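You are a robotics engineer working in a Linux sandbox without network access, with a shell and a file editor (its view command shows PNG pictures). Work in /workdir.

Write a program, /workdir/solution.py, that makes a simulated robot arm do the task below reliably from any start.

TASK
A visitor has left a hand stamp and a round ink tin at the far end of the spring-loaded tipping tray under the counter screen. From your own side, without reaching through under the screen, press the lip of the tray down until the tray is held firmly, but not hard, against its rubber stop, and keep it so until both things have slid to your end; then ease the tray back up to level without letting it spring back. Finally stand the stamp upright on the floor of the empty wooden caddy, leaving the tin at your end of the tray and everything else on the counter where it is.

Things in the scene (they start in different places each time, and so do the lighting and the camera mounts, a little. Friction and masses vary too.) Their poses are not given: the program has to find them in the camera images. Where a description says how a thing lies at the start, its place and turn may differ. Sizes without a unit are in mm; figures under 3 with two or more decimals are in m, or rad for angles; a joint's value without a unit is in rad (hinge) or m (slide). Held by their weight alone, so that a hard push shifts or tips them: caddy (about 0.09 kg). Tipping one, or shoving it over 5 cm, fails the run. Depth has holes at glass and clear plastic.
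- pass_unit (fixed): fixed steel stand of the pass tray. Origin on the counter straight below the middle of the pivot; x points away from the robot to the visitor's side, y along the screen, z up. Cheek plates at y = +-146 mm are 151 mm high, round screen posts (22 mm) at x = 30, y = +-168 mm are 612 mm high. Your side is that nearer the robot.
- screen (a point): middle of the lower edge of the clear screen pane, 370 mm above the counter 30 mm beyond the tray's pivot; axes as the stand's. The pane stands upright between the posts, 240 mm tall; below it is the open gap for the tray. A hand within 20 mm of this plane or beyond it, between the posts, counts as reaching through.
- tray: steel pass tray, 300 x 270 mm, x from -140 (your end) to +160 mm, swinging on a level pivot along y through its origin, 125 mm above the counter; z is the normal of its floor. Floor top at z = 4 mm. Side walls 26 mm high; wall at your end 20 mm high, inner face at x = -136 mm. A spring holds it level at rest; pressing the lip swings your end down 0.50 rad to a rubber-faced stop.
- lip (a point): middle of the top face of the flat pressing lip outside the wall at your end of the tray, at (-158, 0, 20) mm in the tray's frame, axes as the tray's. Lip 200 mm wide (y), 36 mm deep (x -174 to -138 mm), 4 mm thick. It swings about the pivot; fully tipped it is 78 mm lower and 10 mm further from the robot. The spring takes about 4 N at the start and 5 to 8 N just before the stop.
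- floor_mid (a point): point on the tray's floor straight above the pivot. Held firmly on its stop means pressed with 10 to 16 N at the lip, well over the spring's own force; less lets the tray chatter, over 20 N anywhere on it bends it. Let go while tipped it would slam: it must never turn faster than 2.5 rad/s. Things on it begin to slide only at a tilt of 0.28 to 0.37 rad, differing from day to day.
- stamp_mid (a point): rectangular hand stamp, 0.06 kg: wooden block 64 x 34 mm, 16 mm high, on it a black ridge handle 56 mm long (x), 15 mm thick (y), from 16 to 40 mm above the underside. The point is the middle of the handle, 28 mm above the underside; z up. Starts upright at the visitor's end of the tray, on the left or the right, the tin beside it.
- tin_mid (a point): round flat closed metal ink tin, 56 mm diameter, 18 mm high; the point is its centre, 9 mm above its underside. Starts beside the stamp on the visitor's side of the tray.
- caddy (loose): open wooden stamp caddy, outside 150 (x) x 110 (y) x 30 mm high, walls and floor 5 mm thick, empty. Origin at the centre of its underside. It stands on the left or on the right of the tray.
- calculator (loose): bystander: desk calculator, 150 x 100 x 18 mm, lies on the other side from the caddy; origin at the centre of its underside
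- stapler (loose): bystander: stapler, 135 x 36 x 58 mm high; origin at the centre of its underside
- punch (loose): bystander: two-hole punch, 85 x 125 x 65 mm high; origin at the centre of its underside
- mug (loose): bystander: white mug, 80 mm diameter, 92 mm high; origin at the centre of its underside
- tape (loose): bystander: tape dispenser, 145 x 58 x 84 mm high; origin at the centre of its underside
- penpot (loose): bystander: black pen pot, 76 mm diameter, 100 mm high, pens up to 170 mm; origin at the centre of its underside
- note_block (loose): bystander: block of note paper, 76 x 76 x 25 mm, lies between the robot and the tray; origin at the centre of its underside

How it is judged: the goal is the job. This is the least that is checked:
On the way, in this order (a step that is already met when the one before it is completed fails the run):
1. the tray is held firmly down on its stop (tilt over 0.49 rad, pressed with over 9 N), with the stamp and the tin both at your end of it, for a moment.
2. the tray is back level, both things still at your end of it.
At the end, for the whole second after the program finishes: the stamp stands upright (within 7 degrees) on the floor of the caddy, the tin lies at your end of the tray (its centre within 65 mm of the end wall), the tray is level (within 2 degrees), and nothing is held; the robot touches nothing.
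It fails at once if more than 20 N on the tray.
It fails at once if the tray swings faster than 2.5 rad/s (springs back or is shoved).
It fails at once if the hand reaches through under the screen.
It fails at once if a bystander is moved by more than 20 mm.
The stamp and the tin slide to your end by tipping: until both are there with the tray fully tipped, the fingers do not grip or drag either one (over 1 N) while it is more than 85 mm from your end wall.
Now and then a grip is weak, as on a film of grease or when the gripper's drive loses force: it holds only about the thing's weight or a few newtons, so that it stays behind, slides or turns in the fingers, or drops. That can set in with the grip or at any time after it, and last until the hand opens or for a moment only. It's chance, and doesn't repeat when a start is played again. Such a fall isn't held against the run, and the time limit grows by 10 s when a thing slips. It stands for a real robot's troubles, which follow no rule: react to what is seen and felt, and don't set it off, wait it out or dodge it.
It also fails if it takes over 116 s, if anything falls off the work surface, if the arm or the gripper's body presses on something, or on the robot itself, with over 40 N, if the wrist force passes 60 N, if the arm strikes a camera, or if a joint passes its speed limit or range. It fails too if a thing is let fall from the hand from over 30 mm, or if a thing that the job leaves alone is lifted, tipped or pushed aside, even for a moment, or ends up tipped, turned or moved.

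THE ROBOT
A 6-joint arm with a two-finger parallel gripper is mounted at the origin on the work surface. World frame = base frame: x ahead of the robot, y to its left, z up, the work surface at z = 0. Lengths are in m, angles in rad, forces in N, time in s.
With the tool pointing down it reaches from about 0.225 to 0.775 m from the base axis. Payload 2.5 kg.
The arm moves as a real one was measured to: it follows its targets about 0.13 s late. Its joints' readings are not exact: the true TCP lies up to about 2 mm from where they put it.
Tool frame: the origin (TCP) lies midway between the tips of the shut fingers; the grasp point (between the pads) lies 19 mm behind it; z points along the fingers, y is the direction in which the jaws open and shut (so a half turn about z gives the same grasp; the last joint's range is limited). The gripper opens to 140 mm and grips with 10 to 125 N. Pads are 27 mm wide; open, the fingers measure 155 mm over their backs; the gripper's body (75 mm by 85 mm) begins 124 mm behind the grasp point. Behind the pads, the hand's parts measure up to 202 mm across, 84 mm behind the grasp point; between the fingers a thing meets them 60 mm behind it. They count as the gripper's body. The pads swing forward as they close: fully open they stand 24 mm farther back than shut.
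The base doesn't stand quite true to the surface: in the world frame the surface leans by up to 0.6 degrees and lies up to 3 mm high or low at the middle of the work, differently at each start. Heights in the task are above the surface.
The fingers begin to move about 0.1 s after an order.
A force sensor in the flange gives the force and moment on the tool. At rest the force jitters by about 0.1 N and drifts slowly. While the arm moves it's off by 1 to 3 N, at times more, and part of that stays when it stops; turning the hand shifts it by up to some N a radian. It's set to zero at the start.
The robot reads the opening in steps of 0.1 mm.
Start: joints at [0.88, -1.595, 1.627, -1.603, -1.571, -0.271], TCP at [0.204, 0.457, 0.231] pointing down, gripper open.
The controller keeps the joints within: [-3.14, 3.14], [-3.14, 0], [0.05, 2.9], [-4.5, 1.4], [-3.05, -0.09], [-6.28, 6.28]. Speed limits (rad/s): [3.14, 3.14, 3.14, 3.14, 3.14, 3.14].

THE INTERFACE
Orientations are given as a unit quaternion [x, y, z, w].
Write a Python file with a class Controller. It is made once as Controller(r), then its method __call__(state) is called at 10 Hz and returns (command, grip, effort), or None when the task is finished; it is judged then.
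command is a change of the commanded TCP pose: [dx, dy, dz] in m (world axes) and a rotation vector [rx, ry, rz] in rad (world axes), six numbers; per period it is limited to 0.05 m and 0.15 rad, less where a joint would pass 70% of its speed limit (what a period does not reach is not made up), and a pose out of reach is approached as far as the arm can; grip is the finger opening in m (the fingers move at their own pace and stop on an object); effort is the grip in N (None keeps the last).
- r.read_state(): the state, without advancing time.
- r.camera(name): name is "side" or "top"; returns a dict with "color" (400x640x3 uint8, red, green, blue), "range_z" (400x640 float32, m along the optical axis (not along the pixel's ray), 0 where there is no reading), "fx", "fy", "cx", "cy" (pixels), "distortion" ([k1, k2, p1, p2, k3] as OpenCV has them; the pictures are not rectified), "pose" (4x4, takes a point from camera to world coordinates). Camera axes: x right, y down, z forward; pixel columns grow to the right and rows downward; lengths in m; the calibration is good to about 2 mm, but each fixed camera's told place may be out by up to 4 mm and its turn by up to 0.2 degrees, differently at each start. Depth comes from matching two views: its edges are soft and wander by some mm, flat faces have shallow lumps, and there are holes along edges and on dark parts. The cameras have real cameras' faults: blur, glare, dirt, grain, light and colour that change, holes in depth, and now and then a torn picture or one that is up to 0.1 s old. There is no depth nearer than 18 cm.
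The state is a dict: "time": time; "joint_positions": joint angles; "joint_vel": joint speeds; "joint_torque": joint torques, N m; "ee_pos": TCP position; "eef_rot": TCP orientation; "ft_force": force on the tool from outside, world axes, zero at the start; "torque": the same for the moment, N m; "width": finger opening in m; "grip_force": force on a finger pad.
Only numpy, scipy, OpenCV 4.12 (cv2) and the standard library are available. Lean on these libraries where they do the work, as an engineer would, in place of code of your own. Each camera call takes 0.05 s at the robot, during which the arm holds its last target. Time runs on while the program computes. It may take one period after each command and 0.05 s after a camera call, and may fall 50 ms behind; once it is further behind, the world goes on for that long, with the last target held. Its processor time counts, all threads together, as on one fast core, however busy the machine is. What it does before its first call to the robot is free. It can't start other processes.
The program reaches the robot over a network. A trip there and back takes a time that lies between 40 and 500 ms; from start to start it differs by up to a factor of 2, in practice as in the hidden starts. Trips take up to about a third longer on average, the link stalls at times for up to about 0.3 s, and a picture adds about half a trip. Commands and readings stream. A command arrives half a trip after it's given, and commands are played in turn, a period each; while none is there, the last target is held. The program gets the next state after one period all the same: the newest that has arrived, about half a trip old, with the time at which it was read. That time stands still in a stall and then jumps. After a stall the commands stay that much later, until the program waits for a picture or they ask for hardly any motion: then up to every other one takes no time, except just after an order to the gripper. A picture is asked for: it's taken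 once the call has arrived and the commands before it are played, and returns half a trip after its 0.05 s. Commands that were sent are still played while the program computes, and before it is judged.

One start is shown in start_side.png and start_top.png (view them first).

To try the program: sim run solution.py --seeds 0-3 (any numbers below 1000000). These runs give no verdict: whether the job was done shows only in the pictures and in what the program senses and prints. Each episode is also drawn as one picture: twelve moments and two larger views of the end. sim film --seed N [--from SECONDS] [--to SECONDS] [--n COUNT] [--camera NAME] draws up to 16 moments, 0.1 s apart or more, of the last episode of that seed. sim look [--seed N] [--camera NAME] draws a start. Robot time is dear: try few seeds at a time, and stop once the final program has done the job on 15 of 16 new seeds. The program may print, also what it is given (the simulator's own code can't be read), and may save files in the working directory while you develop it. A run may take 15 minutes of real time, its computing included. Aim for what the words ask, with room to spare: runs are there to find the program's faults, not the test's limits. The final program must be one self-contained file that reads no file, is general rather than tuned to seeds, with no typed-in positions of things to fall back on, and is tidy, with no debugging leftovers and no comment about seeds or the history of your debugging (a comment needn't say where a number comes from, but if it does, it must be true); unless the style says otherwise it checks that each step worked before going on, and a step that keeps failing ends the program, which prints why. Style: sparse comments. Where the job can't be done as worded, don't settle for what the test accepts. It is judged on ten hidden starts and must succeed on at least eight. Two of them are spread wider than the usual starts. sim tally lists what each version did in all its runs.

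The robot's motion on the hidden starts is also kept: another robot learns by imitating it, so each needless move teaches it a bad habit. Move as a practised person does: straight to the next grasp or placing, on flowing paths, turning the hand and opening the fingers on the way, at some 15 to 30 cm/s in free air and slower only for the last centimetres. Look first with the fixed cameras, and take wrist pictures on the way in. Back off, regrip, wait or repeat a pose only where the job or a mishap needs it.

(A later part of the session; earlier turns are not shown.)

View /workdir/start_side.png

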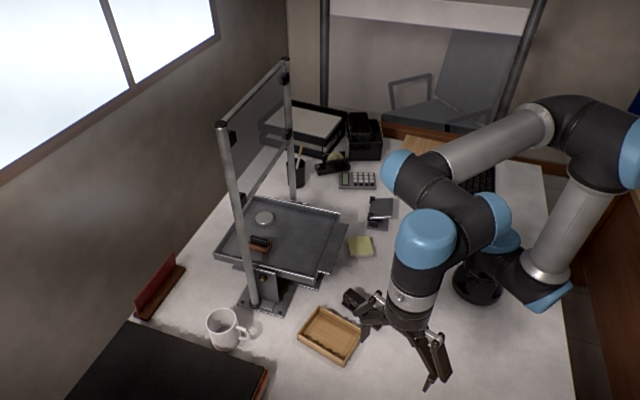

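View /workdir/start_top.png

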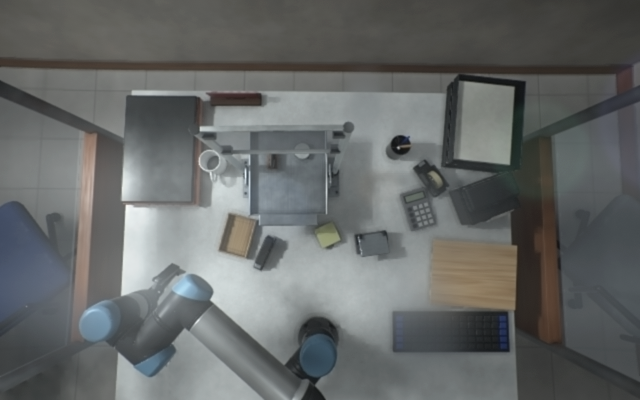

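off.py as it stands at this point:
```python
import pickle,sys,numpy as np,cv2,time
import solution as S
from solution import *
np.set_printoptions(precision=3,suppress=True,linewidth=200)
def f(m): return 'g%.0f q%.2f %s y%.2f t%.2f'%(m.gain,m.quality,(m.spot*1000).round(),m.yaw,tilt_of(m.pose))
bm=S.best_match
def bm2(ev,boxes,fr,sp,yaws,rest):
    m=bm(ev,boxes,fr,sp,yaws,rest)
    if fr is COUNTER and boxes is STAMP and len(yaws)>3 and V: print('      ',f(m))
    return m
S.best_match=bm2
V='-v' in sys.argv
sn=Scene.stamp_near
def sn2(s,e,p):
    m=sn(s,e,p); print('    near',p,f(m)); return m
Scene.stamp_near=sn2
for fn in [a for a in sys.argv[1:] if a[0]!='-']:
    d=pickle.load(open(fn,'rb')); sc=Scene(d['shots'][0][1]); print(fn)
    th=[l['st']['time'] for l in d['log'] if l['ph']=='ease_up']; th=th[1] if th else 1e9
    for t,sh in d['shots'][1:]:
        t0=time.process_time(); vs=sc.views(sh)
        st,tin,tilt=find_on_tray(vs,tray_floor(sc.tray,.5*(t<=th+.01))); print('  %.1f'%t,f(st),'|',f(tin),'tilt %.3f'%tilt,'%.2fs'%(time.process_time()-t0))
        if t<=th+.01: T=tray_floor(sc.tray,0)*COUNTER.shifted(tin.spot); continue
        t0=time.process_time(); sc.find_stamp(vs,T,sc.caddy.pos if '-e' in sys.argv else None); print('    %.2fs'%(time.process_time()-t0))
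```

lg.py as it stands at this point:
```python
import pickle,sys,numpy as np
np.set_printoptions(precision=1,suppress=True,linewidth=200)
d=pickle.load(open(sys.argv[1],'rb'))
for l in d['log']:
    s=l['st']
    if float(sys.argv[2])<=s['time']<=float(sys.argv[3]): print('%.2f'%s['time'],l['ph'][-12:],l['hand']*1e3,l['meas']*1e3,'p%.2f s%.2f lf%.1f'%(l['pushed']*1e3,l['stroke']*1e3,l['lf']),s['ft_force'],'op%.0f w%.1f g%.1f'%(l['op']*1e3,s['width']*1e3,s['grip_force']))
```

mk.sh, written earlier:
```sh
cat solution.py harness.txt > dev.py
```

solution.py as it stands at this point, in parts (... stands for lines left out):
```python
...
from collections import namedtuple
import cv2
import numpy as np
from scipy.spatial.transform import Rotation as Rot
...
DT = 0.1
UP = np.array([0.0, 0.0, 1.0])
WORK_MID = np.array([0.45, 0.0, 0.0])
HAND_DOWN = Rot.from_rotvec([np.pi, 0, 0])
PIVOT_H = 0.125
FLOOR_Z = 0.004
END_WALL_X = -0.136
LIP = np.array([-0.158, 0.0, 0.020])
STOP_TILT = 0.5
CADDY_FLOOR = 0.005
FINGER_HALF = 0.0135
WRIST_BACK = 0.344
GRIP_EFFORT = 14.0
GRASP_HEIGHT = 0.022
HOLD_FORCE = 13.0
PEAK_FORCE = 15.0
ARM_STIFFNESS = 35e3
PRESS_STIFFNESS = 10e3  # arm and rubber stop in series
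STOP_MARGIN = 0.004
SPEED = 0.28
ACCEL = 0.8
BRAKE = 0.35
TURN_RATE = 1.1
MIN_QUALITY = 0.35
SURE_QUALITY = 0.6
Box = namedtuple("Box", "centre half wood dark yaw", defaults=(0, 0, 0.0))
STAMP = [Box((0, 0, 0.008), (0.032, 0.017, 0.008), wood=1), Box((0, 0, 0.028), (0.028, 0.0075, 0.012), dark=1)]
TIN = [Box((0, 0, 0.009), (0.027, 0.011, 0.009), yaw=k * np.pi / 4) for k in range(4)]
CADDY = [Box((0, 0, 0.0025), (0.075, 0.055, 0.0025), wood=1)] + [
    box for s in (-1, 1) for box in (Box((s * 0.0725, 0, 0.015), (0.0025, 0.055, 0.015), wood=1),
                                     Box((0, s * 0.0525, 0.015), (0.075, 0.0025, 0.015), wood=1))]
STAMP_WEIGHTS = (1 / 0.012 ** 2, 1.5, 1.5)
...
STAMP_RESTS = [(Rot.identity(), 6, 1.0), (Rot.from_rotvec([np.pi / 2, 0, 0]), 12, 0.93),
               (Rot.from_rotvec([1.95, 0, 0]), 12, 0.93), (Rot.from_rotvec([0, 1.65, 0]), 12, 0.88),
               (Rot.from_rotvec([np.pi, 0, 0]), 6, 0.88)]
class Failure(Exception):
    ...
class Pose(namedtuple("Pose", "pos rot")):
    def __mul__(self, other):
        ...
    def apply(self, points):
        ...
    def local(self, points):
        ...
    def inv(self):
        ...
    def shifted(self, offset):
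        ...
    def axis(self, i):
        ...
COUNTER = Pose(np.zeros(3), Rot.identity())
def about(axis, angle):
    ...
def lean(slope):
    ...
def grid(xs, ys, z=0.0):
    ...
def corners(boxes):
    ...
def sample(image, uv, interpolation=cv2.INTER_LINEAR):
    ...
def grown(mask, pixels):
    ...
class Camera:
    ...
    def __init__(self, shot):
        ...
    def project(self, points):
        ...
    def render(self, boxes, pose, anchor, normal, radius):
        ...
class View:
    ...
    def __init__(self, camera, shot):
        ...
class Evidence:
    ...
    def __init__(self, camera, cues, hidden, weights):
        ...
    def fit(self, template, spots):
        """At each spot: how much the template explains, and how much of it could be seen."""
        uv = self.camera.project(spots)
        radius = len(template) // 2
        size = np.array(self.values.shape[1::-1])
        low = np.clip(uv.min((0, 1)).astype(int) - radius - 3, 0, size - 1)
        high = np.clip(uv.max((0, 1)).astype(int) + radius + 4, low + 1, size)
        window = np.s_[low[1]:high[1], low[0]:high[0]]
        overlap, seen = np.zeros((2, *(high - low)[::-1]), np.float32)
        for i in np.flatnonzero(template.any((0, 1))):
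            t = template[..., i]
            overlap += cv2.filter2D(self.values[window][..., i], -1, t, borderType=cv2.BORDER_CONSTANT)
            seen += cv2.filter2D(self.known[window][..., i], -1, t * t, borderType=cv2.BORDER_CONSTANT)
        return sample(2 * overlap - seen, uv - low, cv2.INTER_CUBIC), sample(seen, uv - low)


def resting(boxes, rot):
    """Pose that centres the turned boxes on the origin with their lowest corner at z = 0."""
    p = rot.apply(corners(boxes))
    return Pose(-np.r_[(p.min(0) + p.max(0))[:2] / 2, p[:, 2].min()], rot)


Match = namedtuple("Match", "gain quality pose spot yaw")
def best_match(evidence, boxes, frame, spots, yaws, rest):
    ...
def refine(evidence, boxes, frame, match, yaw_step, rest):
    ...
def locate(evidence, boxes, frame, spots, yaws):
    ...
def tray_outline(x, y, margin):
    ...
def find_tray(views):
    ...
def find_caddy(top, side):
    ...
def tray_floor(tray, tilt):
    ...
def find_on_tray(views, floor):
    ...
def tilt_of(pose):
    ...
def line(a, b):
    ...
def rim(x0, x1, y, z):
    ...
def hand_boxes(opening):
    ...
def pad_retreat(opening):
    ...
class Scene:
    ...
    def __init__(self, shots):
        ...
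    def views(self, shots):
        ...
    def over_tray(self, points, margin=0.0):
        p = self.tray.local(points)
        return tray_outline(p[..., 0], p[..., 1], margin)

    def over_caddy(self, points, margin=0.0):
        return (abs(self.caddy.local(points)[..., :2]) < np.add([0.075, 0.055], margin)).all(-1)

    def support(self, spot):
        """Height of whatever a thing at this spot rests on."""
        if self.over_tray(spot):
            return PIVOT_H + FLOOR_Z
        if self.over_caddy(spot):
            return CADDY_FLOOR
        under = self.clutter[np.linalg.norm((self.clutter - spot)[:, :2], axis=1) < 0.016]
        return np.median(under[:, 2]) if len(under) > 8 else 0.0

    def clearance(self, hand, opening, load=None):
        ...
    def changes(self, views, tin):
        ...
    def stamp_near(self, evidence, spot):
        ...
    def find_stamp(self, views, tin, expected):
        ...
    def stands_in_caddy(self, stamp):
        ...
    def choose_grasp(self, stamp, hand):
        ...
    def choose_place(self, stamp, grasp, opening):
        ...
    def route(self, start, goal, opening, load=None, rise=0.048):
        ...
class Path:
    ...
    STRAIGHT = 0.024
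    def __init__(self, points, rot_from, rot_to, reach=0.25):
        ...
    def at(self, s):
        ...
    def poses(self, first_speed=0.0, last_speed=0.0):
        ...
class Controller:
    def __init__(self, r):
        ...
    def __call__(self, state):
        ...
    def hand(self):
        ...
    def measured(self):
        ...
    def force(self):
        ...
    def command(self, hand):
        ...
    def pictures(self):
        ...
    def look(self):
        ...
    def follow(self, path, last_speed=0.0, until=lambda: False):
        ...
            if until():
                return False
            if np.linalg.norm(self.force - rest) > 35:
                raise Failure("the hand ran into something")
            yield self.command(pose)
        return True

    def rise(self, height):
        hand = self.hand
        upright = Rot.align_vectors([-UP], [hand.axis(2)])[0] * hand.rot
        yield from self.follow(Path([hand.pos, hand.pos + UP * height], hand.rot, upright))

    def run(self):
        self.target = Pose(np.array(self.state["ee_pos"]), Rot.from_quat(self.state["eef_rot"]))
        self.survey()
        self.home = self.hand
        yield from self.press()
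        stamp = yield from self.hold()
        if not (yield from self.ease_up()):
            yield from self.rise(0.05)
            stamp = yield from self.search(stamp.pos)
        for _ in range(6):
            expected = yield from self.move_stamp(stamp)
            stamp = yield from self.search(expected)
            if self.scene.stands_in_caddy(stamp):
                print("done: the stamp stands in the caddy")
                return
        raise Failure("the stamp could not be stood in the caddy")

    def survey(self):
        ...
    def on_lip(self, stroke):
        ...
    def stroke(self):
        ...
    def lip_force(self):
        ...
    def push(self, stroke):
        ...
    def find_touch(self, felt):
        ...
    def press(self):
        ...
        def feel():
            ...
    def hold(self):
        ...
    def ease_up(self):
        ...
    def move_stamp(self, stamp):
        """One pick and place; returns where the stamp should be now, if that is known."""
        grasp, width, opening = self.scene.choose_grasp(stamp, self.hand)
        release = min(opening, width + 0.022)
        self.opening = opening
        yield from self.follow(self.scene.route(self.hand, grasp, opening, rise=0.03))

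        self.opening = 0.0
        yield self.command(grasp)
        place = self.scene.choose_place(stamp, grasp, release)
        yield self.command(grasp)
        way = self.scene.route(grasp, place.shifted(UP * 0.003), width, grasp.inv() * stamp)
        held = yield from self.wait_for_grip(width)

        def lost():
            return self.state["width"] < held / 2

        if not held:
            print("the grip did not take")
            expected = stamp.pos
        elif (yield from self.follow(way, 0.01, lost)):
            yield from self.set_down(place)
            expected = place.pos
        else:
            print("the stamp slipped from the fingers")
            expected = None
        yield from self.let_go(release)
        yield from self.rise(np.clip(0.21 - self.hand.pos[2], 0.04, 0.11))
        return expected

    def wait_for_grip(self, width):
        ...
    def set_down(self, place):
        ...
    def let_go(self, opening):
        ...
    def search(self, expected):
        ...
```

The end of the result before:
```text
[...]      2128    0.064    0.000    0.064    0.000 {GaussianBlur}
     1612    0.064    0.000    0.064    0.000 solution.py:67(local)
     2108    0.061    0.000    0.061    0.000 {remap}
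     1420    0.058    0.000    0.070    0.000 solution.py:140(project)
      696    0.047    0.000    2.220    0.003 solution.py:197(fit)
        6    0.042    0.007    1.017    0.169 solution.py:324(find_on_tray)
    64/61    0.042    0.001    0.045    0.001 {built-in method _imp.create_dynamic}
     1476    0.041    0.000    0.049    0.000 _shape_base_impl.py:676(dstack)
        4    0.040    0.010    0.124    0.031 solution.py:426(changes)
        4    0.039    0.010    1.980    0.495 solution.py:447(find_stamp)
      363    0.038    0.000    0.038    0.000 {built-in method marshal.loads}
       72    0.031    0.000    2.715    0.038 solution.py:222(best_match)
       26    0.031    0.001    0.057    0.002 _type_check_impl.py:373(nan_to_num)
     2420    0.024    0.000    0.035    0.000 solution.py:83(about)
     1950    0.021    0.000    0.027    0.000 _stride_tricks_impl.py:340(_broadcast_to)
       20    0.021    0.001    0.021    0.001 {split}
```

```bash
cd /workdir; python3 - <<'E'
s=open('solution.py').read()
a=s.index('        radius = len(template) // 2'); b=s.index('def resting')
s=s[:a]+'''        low, high = np.floor(uv.min((0, 1))) - 2, np.ceil(uv.max((0, 1))) + 2
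        shift = np.c_[np.eye(2), len(template) // 2 - low]
        size = tuple(np.int32(high - low) + len(template))
        overlap, seen = (cv2.matchTemplate(cv2.warpAffine(image, shift, size, flags=cv2.INTER_NEAREST), t, cv2.TM_CCORR)
                         for image, t in ((self.values, template), (self.known, template ** 2)))
        return sample(2 * overlap - seen, uv - low, cv2.INTER_CUBIC), sample(seen, uv - low)


'''+s[b:]
s=s.replace('''    def rise(self, height):
        hand = self.hand
        upright = Rot.align_vectors([-UP], [hand.axis(2)])[0] * hand.rot
        yield from self.follow(Path([hand.pos, hand.pos + UP * height], hand.rot, upright))
''','''    def withdraw(self):
        """Lifts the hand clear, and draws it back as well if only the top camera can see under it."""
        hand = self.hand
        upright = Rot.align_vectors([-UP], [hand.axis(2)])[0] * hand.rot
        above = hand.pos + UP * np.clip(0.21 - hand.pos[2], 0.04, 0.11)
        points = [hand.pos, above]
        if not self.scene.side_sees(hand.pos) and abs(hand.pos[1]) > 0.24:
            points.append(above + [-0.13, 0, 0.02])
        yield from self.follow(Path(points, hand.rot, upright, reach=0.04))
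''')
s=s.replace("yield from self.rise(0.05)","yield from self.withdraw()").replace("yield from self.rise(np.clip(0.21 - self.hand.pos[2], 0.04, 0.11))","yield from self.withdraw()")
s=s.replace('''    def support(self''','''    def side_sees(self, point):
        view = self.first[1]
        u, v = np.int32(view.camera.project(point))
        patch = view.height[max(v - 8, 0):v + 9, max(u - 12, 0):u + 13]
        return patch.shape == (17, 25) and (patch > point[2] + 0.04).mean() < 0.15

    def support(self''')
open('solution.py','w').write(s)
E
export OMP_NUM_THREADS=1; python3 off.py -e data/run*; sh mk.sh; sim run dev.py --seeds 2-9
```

```text
data/run_1799226353703424047.pkl
  12.6 g1059 q1.02 [-98. -43.   0.] y-0.16 t0.50 | g567 q0.95 [-110.   54.    0.] y0.00 t0.50 tilt 0.002 0.17s
  21.8 g-3 q-0.00 [-131.   58.    0.] y0.00 t0.00 | g701 q0.98 [-109.   53.    0.] y0.00 t0.00 tilt 0.013 0.14s
    near [0.524 0.268 0.   ] g1784 q1.10 [522. 269.   5.] y0.10 t0.00
    0.32s
  30.6 g-14 q-0.01 [-134.   58.    0.] y0.00 t0.00 | g686 q0.95 [-109.   54.    0.] y0.00 t0.00 tilt -0.005 0.14s
    near [0.524 0.268 0.   ] g2353 q1.01 [522. 269.   5.] y0.10 t0.00
    0.32s
data/run_1799226356901443045.pkl
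  13.7 g1885 q1.09 [-102.  -56.    0.] y-0.10 t0.50 | g485 q1.21 [-108.   47.    0.] y0.00 t0.50 tilt 0.010 0.16s
  23.3 g188 q0.11 [-129.   58.    0.] y-0.16 t0.00 | g924 q1.21 [-109.   49.    0.] y0.00 t0.00 tilt 0.003 0.13s
    near [ 0.501 -0.285  0.   ] g848 q1.12 [ 499. -272.    5.] y-0.10 t0.00
    0.25s
  30.6 g175 q0.10 [-130.   54.    0.] y0.00 t0.00 | g877 q1.15 [-109.   49.    0.] y0.00 t0.00 tilt 0.001 0.13s
    near [ 0.501 -0.285  0.   ] g1603 q1.10 [ 500. -278.    5.] y-0.10 t0.00
    0.25s
seed 2: ran (21.17 s, 0.99 s of it while the program computed)
  peaks (forces smoothed over 0.04 s; joint_speed as a share of its limit): {'wrist_N': 29.43, 'joint_speed': 0.23}
  printed:
    done: the stamp stands in the caddy
    data/run_1799226481434774768.pkl follow@0.0 press@3.3 ease_up@9.2 follow@11.6 move_stamp@12.8 wait_for_grip@13.1 follow@13.6 set_down@16.1 let_go@17.1 follow@17.4 end@18.4
    tray [0.633 0.062] caddy [0.343 0.426] touch 0.1 stop-expected 0.7 peak 13.6 hold 12.6 release 2.5 looks 3
    set 2.8:0.6 2.1:0.1 1.7:0.5 1.6:0.3 0.9:0.4 0.7:7.3 0.6:12.2 0.6:18.3
    carry w [14.2, 14.2] g [17.5, 17.7] cpu [('press/follow', 0.27), ('ease_up', 0.17), ('', 0.5)]
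seed 3: ran (24.98 s, 0.94 s of it while the program computed)
  peaks (forces smoothed over 0.04 s; joint_speed as a share of its limit): {'wrist_N': 30.46, 'joint_speed': 0.22}
  printed:
    done: the stamp stands in the caddy
    data/run_1799226485484399754.pkl follow@0.0 press@3.5 ease_up@12.0 follow@14.8 move_stamp@16.1 wait_for_grip@16.3 follow@17.0 set_down@19.3 let_go@20.7 follow@21.0 end@22.0
    tray [0.602 0.027] caddy [ 0.442 -0.289] touch 1.8 stop-expected 3.6 peak 14.2 hold 14.2 release 2.1 looks 3
    set 8.9:0.8 3.2:0.7 2.3:1.6 1.8:1.6 1.5:1.0 1.2:1.1 0.9:1.1 0.3:0.6 -0.2:1.1 -0.6:0.5 -0.9:1.1 -1.3:5.3 -1.3:13.6
    carry w [14.2, 14.2] g [17.2, 17.4] cpu [('press/follow', 0.24), ('ease_up', 0.2), ('', 0.45)]
seed 4: ran (21.39 s, 0.91 s of it while the program computed)
  peaks (forces smoothed over 0.04 s; joint_speed as a share of its limit): {'wrist_N': 18.93, 'joint_speed': 0.2}
  printed:
    done: the stamp stands in the caddy
    data/run_1799226484256842826.pkl follow@0.0 press@2.9 ease_up@9.8 follow@12.1 move_stamp@13.4 wait_for_grip@13.6 follow@13.9 set_down@16.7 let_go@17.6 follow@17.9 end@18.9
    tray [0.576 0.156] caddy [ 0.568 -0.31 ] touch -2.8 stop-expected 2.4 peak 12.2 hold 12.0 release 3.6 looks 3
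    set 2.7:1.1 2.0:1.3 1.6:1.5 1.2:1.0 0.9:5.0 0.8:9.4 0.8:15.2
    carry w [14.2, 14.2] g [17.8, 18.0] cpu [('press/follow', 0.23), ('ease_up', 0.2), ('', 0.45)]
seed 5: ran (23.61 s, 0.99 s of it while the program computed)
  peaks (forces smoothed over 0.04 s; joint_speed as a share of its limit): {'wrist_N': 29.85, 'joint_speed': 0.21}
  printed:
    done: the stamp stands in the caddy
    data/run_1799226485397335862.pkl follow@0.0 press@3.6 ease_up@11.3 follow@13.9 move_stamp@15.2 wait_for_grip@15.4 follow@16.0 set_down@18.2 let_go@19.3 follow@19.6 end@20.6
    tray [0.621 0.097] caddy [0.404 0.276] touch 1.3 stop-expected 2.3 peak 14.3 hold 13.3 release 2.1 looks 3
    set 5.3:-1.0 3.0:-0.8 2.2:-0.9 1.8:-0.5 1.3:-0.4 1.0:-0.6 0.7:-0.7 0.1:3.2 0.1:8.4 -0.0:21.1
    carry w [14.2, 14.2] g [17.4, 17.6] cpu [('press/follow', 0.26), ('ease_up', 0.19), ('', 0.49)]
seed 6: ran (24.87 s, 1.02 s of it while the program computed)
  peaks (forces smoothed over 0.04 s; joint_speed as a share of its limit): {'wrist_N': 30.53, 'joint_speed': 0.25}
  printed:
    done: the stamp stands in the caddy
    data/run_1799226506963219367.pkl follow@0.0 press@3.8 ease_up@11.9 follow@14.5 move_stamp@15.8 wait_for_grip@16.1 follow@16.6 set_down@19.6 let_go@20.7 follow@20.9 end@22.0
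    tray [ 0.591 -0.102] caddy [0.378 0.413] touch -2.9 stop-expected 3.3 peak 12.7 hold 12.3 release 2.3 looks 3
    set 6.4:-1.8 3.1:-1.4 2.5:-1.1 2.3:-0.7 1.5:-0.7 1.0:-1.0 0.7:-0.7 0.3:3.1 0.3:7.8 0.2:16.6
    carry w [14.2, 14.2] g [17.2, 17.4] cpu [('press/follow', 0.25), ('ease_up', 0.19), ('', 0.51)]
seed 7: ran (22.24 s, 0.92 s of it while the program computed)
  peaks (forces smoothed over 0.04 s; joint_speed as a share of its limit): {'wrist_N': 28.33, 'joint_speed': 0.21}
  printed:
    done: the stamp stands in the caddy
    data/run_1799226504572463367.pkl follow@0.0 press@3.0 ease_up@10.3 follow@12.6 move_stamp@13.9 wait_for_grip@14.1 follow@14.7 set_down@17.3 let_go@18.4 follow@18.7 end@19.7
    tray [0.614 0.119] caddy [ 0.484 -0.311] touch -1.7 stop-expected 2.7 peak 13.9 hold 12.6 release 2.8 looks 3
    set 2.8:0.3 2.3:0.0 1.7:0.4 1.3:0.3 0.9:0.4 0.5:0.4 0.1:0.5 -0.1:7.6 -0.2:15.0 -0.2:21.0
    carry w [14.0, 14.0] g [17.6, 17.9] cpu [('press/follow', 0.24), ('ease_up', 0.2), ('', 0.44)]
seed 8: ran (23.17 s, 0.96 s of it while the program computed)
  peaks (forces smoothed over 0.04 s; joint_speed as a share of its limit): {'wrist_N': 32.92, 'joint_speed': 0.25}
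  printed:
    done: the stamp stands in the caddy
    data/run_1799226508413042414.pkl follow@0.0 press@3.6 ease_up@11.0 follow@13.5 move_stamp@14.8 wait_for_grip@15.0 follow@15.4 set_down@18.0 let_go@19.1 follow@19.4 end@20.4
    tray [ 0.615 -0.033] caddy [0.345 0.357] touch -0.1 stop-expected 3.5 peak 13.4 hold 13.3 release 2.3 looks 3
    set 4.8:-0.6 2.6:-0.2 2.1:-0.2 1.7:-0.3 1.3:-0.2 0.8:-0.4 0.4:-0.2 0.0:4.4 -0.0:10.8 -0.1:21.4
    carry w [14.2, 14.2] g [17.4, 17.6] cpu [('press/follow', 0.26), ('ease_up', 0.19), ('', 0.47)]
seed 9: ran (22.4 s, 0.92 s of it while the program computed)
  peaks (forces smoothed over 0.04 s; joint_speed as a share of its limit): {'wrist_N': 14.83, 'joint_speed': 0.24}
  printed:
    done: the stamp stands in the caddy
    data/run_1799226508333343137.pkl follow@0.0 press@3.4 ease_up@10.1 follow@12.7 move_stamp@14.0 wait_for_grip@14.2 follow@14.7 set_down@17.0 let_go@18.2 follow@18.5 end@19.5
    tray [0.607 0.031] caddy [ 0.393 -0.293] touch 0.5 stop-expected 0.9 peak 13.2 hold 13.0 release 3.0 looks 3
    set 4.8:1.8 3.3:0.9 2.4:1.1 1.8:1.7 1.3:1.3 0.9:1.6 0.5:1.6 0.1:3.0 -0.2:3.1 -0.6:3.1
    carry w [14.2, 14.5] g [9.3, 17.4] cpu [('press/follow', 0.23), ('ease_up', 0.22), ('', 0.43)]
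seed 2 drawn, picture: /workdir/pics/film_22_2.png
seed 3 drawn, picture: /workdir/pics/film_22_3.png
seed 4 drawn, picture: /workdir/pics/film_22_4.png
seed 5 drawn, picture: /workdir/pics/film_22_5.png
seed 6 drawn, picture: /workdir/pics/film_22_6.png
seed 7 drawn, picture: /workdir/pics/film_22_7.png
seed 8 drawn, picture: /workdir/pics/film_22_8.png
seed 9 drawn, picture: /workdir/pics/film_22_9.png
8 run
```

View /workdir/pics/film_22_9.png

```bash
cd /workdir; export OMP_NUM_THREADS=1; python3 off.py -e -v $(ls data/run*|tail -8) | grep -v 't1.65\|t3.14'; python3 lg.py data/run_1799226508333343137.pkl 14 19| sed 's/  */ /g' | cut -d' ' -f1,2,7-; sim film --seed 4 --from 4 --to 10 --n 12 --camera side
```

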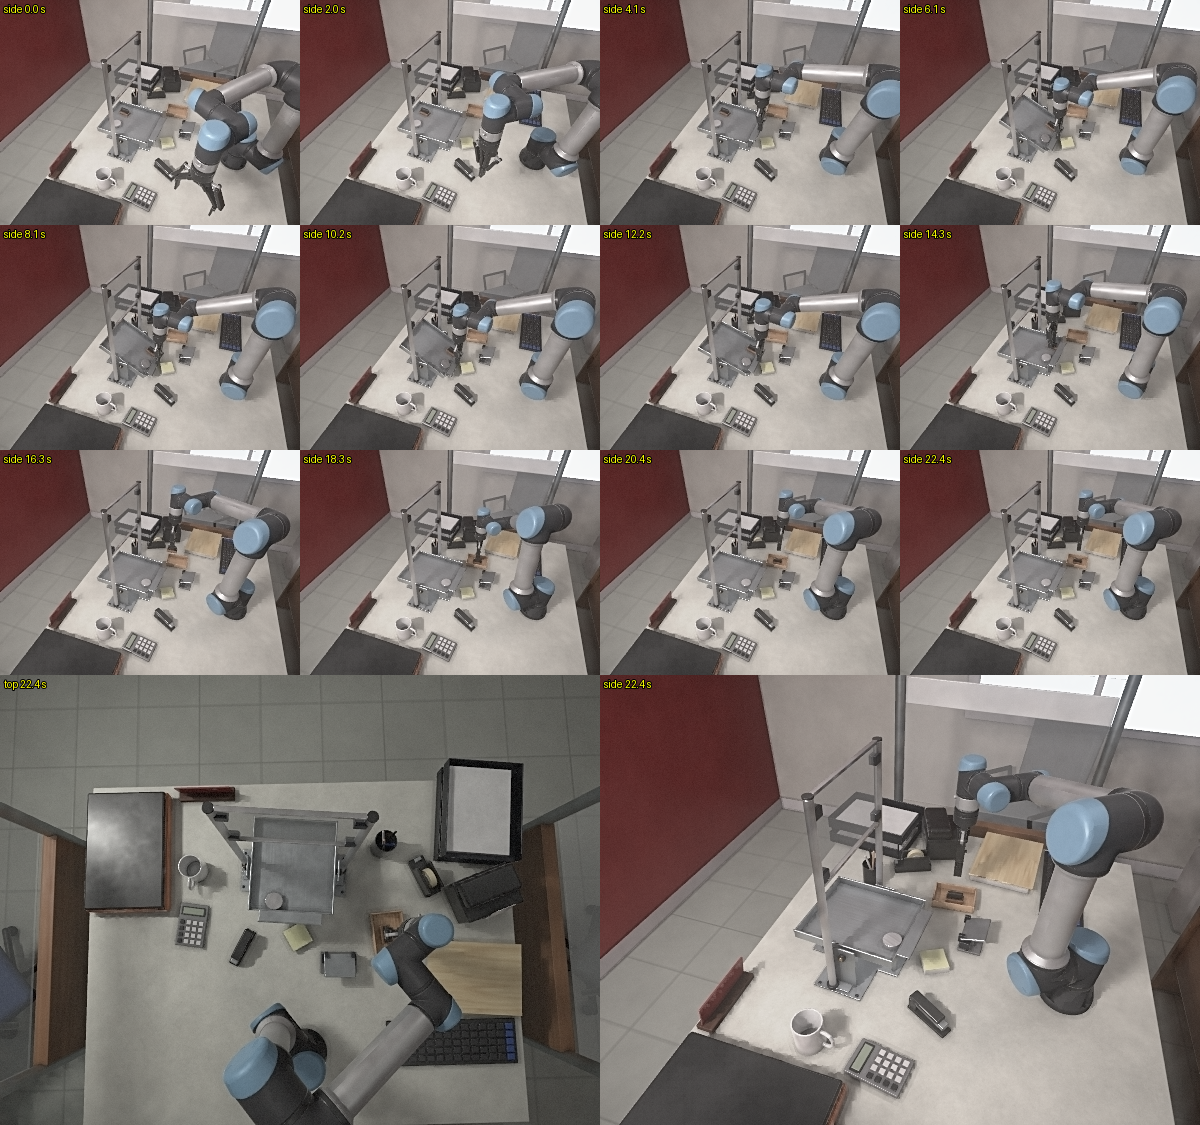

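```text
data/run_1799226481434774768.pkl
  10.0 g1636 q1.01 [-99.  61.   0.] y0.10 t0.50 | g626 q1.37 [-106.  -51.    0.] y0.00 t0.50 tilt 0.013 0.16s
  19.2 g40 q0.03 [-132.  -43.    0.] y-0.16 t0.00 | g719 q1.08 [-110.  -50.    0.] y0.00 t0.00 tilt 0.002 0.13s
       g1830 q0.89 [343. 429.   5.] y0.00 t0.00
       g1596 q0.78 [349. 429.   5.] y2.62 t1.57
       g1708 q1.05 [349. 426.   5.] y2.62 t1.95
    near [0.343 0.426 0.   ] g1902 q0.96 [344. 429.   5.] y-0.26 t0.00
    0.33s
data/run_1799226484256842826.pkl
  10.5 g2410 q1.15 [-100.  -52.    0.] y0.16 t0.50 | g531 q1.05 [-110.   59.    0.] y0.00 t0.50 tilt 0.002 0.16s
  19.5 g355 q0.15 [-121.   56.    0.] y0.10 t0.00 | g1103 q1.26 [-108.   55.    0.] y0.00 t0.00 tilt 0.005 0.13s
       g657 q0.89 [ 568. -304.    5.] y0.00 t0.00
       g658 q0.83 [ 568. -307.    5.] y3.67 t1.57
       g684 q0.97 [ 568. -310.    5.] y3.67 t1.95
    near [ 0.568 -0.31   0.   ] g662 q0.89 [ 568. -305.    5.] y0.10 t0.00
    0.26s
data/run_1799226485397335862.pkl
  12.2 g1171 q0.82 [-105.  -47.    0.] y0.10 t0.50 | g357 q0.82 [-106.   38.    0.] y0.00 t0.50 tilt 0.004 0.16s
  21.6 g105 q0.06 [-125.   41.    0.] y0.26 t0.00 | g824 q1.09 [-106.   42.    0.] y0.00 t0.00 tilt -0.001 0.14s
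       g1792 q0.93 [410. 270.   5.] y0.00 t0.00
       g1373 q0.63 [410. 270.   5.] y0.00 t1.57
       g1455 q0.80 [410. 273.   5.] y3.14 t1.95
    near [0.404 0.276 0.   ] g1809 q0.96 [410. 271.   5.] y0.00 t0.00
    0.32s
data/run_1799226485484399754.pkl
  13.1 g1307 q1.09 [-100.  -49.    0.] y0.16 t0.50 | g629 q1.14 [-109.   53.    0.] y0.00 t0.50 tilt -0.001 0.16s
  23.1 g100 q0.05 [-123.   59.    0.] y-0.16 t0.00 | g943 q1.26 [-106.   52.    0.] y0.00 t0.00 tilt -0.010 0.13s
       g786 q0.96 [ 442. -283.    5.] y0.00 t0.00
       g770 q0.85 [ 442. -283.    5.] y3.14 t1.57
       g813 q1.03 [ 442. -286.    5.] y3.14 t1.95
    near [ 0.442 -0.289  0.   ] g787 q0.95 [ 442. -284.    5.] y-0.10 t0.00
    0.26s
data/run_1799226504572463367.pkl
  11.0 g1822 q1.11 [-99. -56.   0.] y-0.16 t0.50 | g394 q0.85 [-106.   51.    0.] y0.00 t0.50 tilt 0.001 0.16s
  20.4 g-61 q-0.03 [-128.   58.    0.] y-0.16 t0.00 | g899 q1.08 [-106.   51.    0.] y0.00 t0.00 tilt 0.000 0.13s
       g683 q0.90 [ 484. -308.    5.] y0.00 t0.00
       g693 q0.89 [ 484. -308.    5.] y3.14 t1.57
       g709 q1.00 [ 484. -311.    5.] y3.14 t1.95
    near [ 0.484 -0.311  0.   ] g686 q0.90 [ 483. -309.    5.] y0.00 t0.00
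    0.26s
data/run_1799226506963219367.pkl
  12.8 g1933 q1.09 [-101.   61.    0.] y0.00 t0.50 | g362 q0.91 [-109.  -56.    0.] y0.00 t0.50 tilt 0.009 0.15s
  22.9 g14 q0.02 [-128.  -51.    0.] y-0.16 t0.00 | g330 q0.94 [-109.  -56.    0.] y0.00 t0.00 tilt 0.012 0.13s
       g2311 q1.08 [381. 413.   5.] y0.00 t0.00
       g2134 q1.07 [384. 410.   5.] y2.62 t1.57
       g2219 q1.15 [381. 413.   5.] y3.14 t1.95
    near [0.378 0.413 0.   ] g2351 q1.08 [381. 413.   5.] y0.16 t0.00
    0.33s
data/run_1799226508333343137.pkl
  11.0 g1590 q1.20 [-101.  -51.    0.] y0.00 t0.50 | g543 q1.28 [-111.   53.    0.] y0.00 t0.50 tilt 0.011 0.15s
  20.5 g-1 q-0.00 [-136.   60.    0.] y0.00 t0.00 | g800 q1.08 [-108.   55.    0.] y0.00 t0.00 tilt -0.007 0.14s
       g565 q0.73 [ 393. -281.    5.] y0.00 t0.00
       g543 q0.66 [ 396. -284.    5.] y3.14 t1.57
       g562 q0.73 [ 396. -284.    5.] y3.14 t1.95
    near [ 0.393 -0.293  0.   ] g572 q0.71 [ 394. -280.    5.] y0.16 t0.00
    0.26s
data/run_1799226508413042414.pkl
  11.8 g2097 q1.05 [-101.   57.    0.] y0.00 t0.50 | g387 q1.12 [-106.  -52.    0.] y0.00 t0.50 tilt 0.008 0.15s
  21.3 g111 q0.07 [-126.  -46.    0.] y-0.16 t0.00 | g721 q1.16 [-107.  -54.    0.] y0.00 t0.00 tilt -0.004 0.13s
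       g1762 q0.91 [348. 354.   5.] y0.00 t0.00
       g1456 q0.67 [348. 348.   5.] y0.00 t1.57
       g1594 q0.86 [348. 354.   5.] y3.14 t1.95
    near [0.345 0.357 0.   ] g1815 q0.95 [348. 354.   5.] y-0.16 t0.00
    0.32s
14.02 move_stamp -11.5 174.6] p-4.79 s-60.80 lf1.0 [-2.6 -1.8 0.8] op0 w50.1 g0.0
14.18 ait_for_grip -12.2 160.1] p-4.79 s-40.34 lf-0.1 [-2.3 -1.8 -0.6] op0 w50.1 g0.0
14.28 ait_for_grip -12.3 154.4] p-4.79 s-31.28 lf-0.3 [-2.1 -1.5 -0.9] op0 w50.1 g0.0
14.32 ait_for_grip -12.3 153. ] p-4.79 s-28.99 lf-0.0 [-1.8 -1.3 -0.7] op0 w50.1 g0.0
14.47 ait_for_grip -12.3 150.9] p-4.79 s-25.54 lf-0.1 [-1.9 -2.2 -0.7] op0 w31.9 g0.1
14.57 ait_for_grip -12.3 150.8] p-4.79 s-25.49 lf4.0 [-2.2 -1.2 3.5] op0 w14.2 g17.6
14.68 stamp/follow -12.3 150.8] p-4.79 s-25.51 lf2.2 [-2.6 -1.8 1.7] op0 w14.2 g17.4
14.76 stamp/follow -12.3 150.8] p-4.79 s-25.50 lf2.2 [-2.3 -1.8 1.6] op0 w14.2 g17.4
14.88 stamp/follow -12.3 150.9] p-4.79 s-25.52 lf2.3 [-2.6 -1.7 1.8] op0 w14.2 g17.4
14.92 stamp/follow -12.3 150.8] p-4.79 s-25.50 lf2.2 [-2.4 -1.7 1.7] op0 w14.2 g17.4
15.07 stamp/follow -12.3 151. ] p-4.79 s-25.73 lf-1.0 [-1.7 -1.7 -1.7] op0 w14.2 g17.2
15.18 stamp/follow -12.2 154.1] p-4.79 s-30.77 lf-1.3 [-0.4 -2. -2.3] op0 w14.2 g17.1
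15.28 stamp/follow -12.3 162.6] p-4.79 s-44.22 lf-1.5 [-1.4 -1.6 -2.2] op0 w14.2 g17.2
15.38 stamp/follow ] [502.4 -13.1 172.9] p-4.79 s-59.08 lf-0.6 [-2. -1. -1.2] op0 w14.2 g17.2
15.47 stamp/follow [500.8 -17.4 180.5] p-4.79 s-68.23 lf-1.6 [-2.1 -1.3 -2.3] op0 w14.2 g17.2
15.57 stamp/follow [496.3 -29.1 187.1] p-4.79 s-73.40 lf-0.5 [-2.1 0.8 -1. ] op0 w14.2 g17.2
15.67 stamp/follow [488.9 -48.3 192. ] p-4.79 s-74.53 lf0.0 [-2.4 -0. -0.2] op0 w14.2 g17.2
15.72 stamp/follow [484.5 -59.7 193.8] p-4.79 s-73.94 lf-0.7 [-2.4 -1.4 -1. ] op0 w14.2 g17.2
15.84 stamp/follow [472.6 -90.5 196.8] p-4.79 s-70.51 lf-0.1 [-2.1 -1.8 -0.5] op0 w14.2 g17.2
15.93 stamp/follow [ 464.4 -111.6 197.9] p-4.79 s-67.54 lf-0.1 [-1.8 -2. -0.7] op0 w14.2 g17.2
16.07 stamp/follow [ 450.4 -147.5 198.5] p-4.79 s-61.72 lf0.2 [-2.4 -1.3 -0.2] op0 w14.2 g17.2
16.17 stamp/follow [ 440.6 -172.8 197.2] p-4.79 s-56.62 lf-0.3 [-1.6 -0. -1. ] op0 w14.2 g17.2
16.27 stamp/follow [ 430.2 -199.3 192.8] p-4.79 s-48.97 lf1.2 [-1.3 -1.5 0.5] op0 w14.2 g17.2
16.37 stamp/follow ] [ 422.1 -219.8 186.3] p-4.79 s-40.63 lf0.6 [-1.2 -1.3 -0.2] op0 w14.2 g17.2
16.45 stamp/follow ] [ 415.6 -236.5 177.9] p-4.79 s-31.37 lf-0.2 [-1.7 0.1 -0.8] op0 w14.2 g17.2
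16.53 stamp/follow [ 409.8 -251.1 167.2] p-4.79 s-20.38 lf-0.3 [-1.7 -1.8 -1. ] op0 w14.2 g17.2
16.63 stamp/follow [ 404.1 -265.8 151.4] p-4.79 s-4.91 lf-0.3 [-2.1 -1.9 -0.9] op0 w14.2 g17.2
16.73 stamp/follow [ 399.7 -277.3 132.2] p-4.79 s13.23 lf-0.2 [-2.7 -1.9 -0.9] op0 w14.2 g17.2
16.88 stamp/follow [ 395.4 -287.5 102.2] p-4.79 s40.58 lf-1.6 [-1.8 -2.5 -2.3] op0 w14.5 g9.4
16.96 stamp/follow [ 394.1 -290.6 85.6] p-4.79 s54.96 lf-1.8 [-2.3 -2.6 -2.7] op0 w14.5 g9.3
17.02 amp/set_down [ 393.5 -291.9 73.8] p-4.79 s64.88 lf-1.3 [-1.5 -3. -1.9] op0 w14.5 g9.3
17.18 amp/set_down [ 393. -292.8 52.1] p-4.79 s82.07 lf-0.9 [-1.4 -1.1 -1.5] op0 w14.5 g9.3
17.25 amp/set_down [ 393. -292.9 44.1] p-4.79 s88.13 lf-0.6 [-2. -1.2 -1.5] op0 w14.5 g9.3
17.38 amp/set_down [ 392.9 -292.8 35. ] p-4.79 s94.74 lf-0.6 [-1.4 -1.5 -1.2] op0 w14.5 g9.3
17.46 amp/set_down [ 392.9 -292.9 31.8] p-4.79 s97.00 lf0.6 [-2. -1.6 -0. ] op0 w14.5 g9.3
17.52 amp/set_down [ 392.9 -292.9 30.3] p-4.79 s98.03 lf-0.4 [-1.7 -2.1 -1. ] op0 w14.5 g9.3
17.62 amp/set_down [ 392.9 -292.9 29.4] p-4.79 s98.66 lf-0.1 [-1.8 -1.6 -0.8] op0 w14.5 g9.3
17.74 amp/set_down [ 393. -292.9 28.8] p-4.79 s99.09 lf0.3 [-1.6 -1.7 -0.2] op0 w14.5 g9.3
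17.87 amp/set_down [ 393. -292.9 28.3] p-4.79 s99.44 lf0.2 [-2. -1.5 -0.5] op0 w14.5 g9.3
17.96 amp/set_down [ 393. -292.9 27.9] p-4.79 s99.70 lf0.2 [-1.7 -1.6 -0.3] op0 w14.5 g9.3
18.07 amp/set_down [ 393. -292.9 27.5] p-4.79 s100.02 lf0.2 [-1.6 -2. -0.2] op0 w14.5 g9.3
18.18 stamp/let_go [ 393. -292.9 27.1] p-4.79 s100.28 lf1.8 [-2.3 -0.9 1.1] op37 w14.6 g9.3
18.25 stamp/let_go [ 393. -292.9 26.8] p-4.79 s100.47 lf1.5 [-1.8 -0.9 1.2] op37 w14.6 g9.3
18.36 stamp/let_go [ 393. -292.9 26.4] p-4.79 s100.76 lf1.7 [-2. -0.7 1.2] op37 w14.6 g9.3
18.48 hdraw/follow [ 393. -292.9 26. ] p-4.79 s101.08 lf0.9 [-1.7 -0.9 0.5] op37 w14.6 g9.3
18.57 hdraw/follow [ 393.1 -292.9 25.6] p-4.79 s101.33 lf1.2 [-1.7 -0.7 0.9] op37 w14.6 g9.3
18.67 hdraw/follow [ 393. -293. 25.4] p-4.79 s101.46 lf-0.0 [-1.6 -1.5 -0.5] op37 w26.5 g0.0
18.76 hdraw/follow [ 393. -293. 25.3] p-4.79 s101.49 lf0.2 [-1.5 -1.3 -0.2] op37 w37.0 g0.0
18.87 hdraw/follow [ 393. -292.9 25.4] p-4.79 s101.44 lf-0.0 [-1.5 -1.2 -0.5] op37 w37.0 g0.0
18.98 hdraw/follow [ 392.9 -292.8 27.8] p-4.79 s99.78 lf0.0 [-2. -1.2 -0.8] op37 w37.0 g0.0
picture: /workdir/pics/part_0_4.png
```

View /workdir/pics/part_0_4.png

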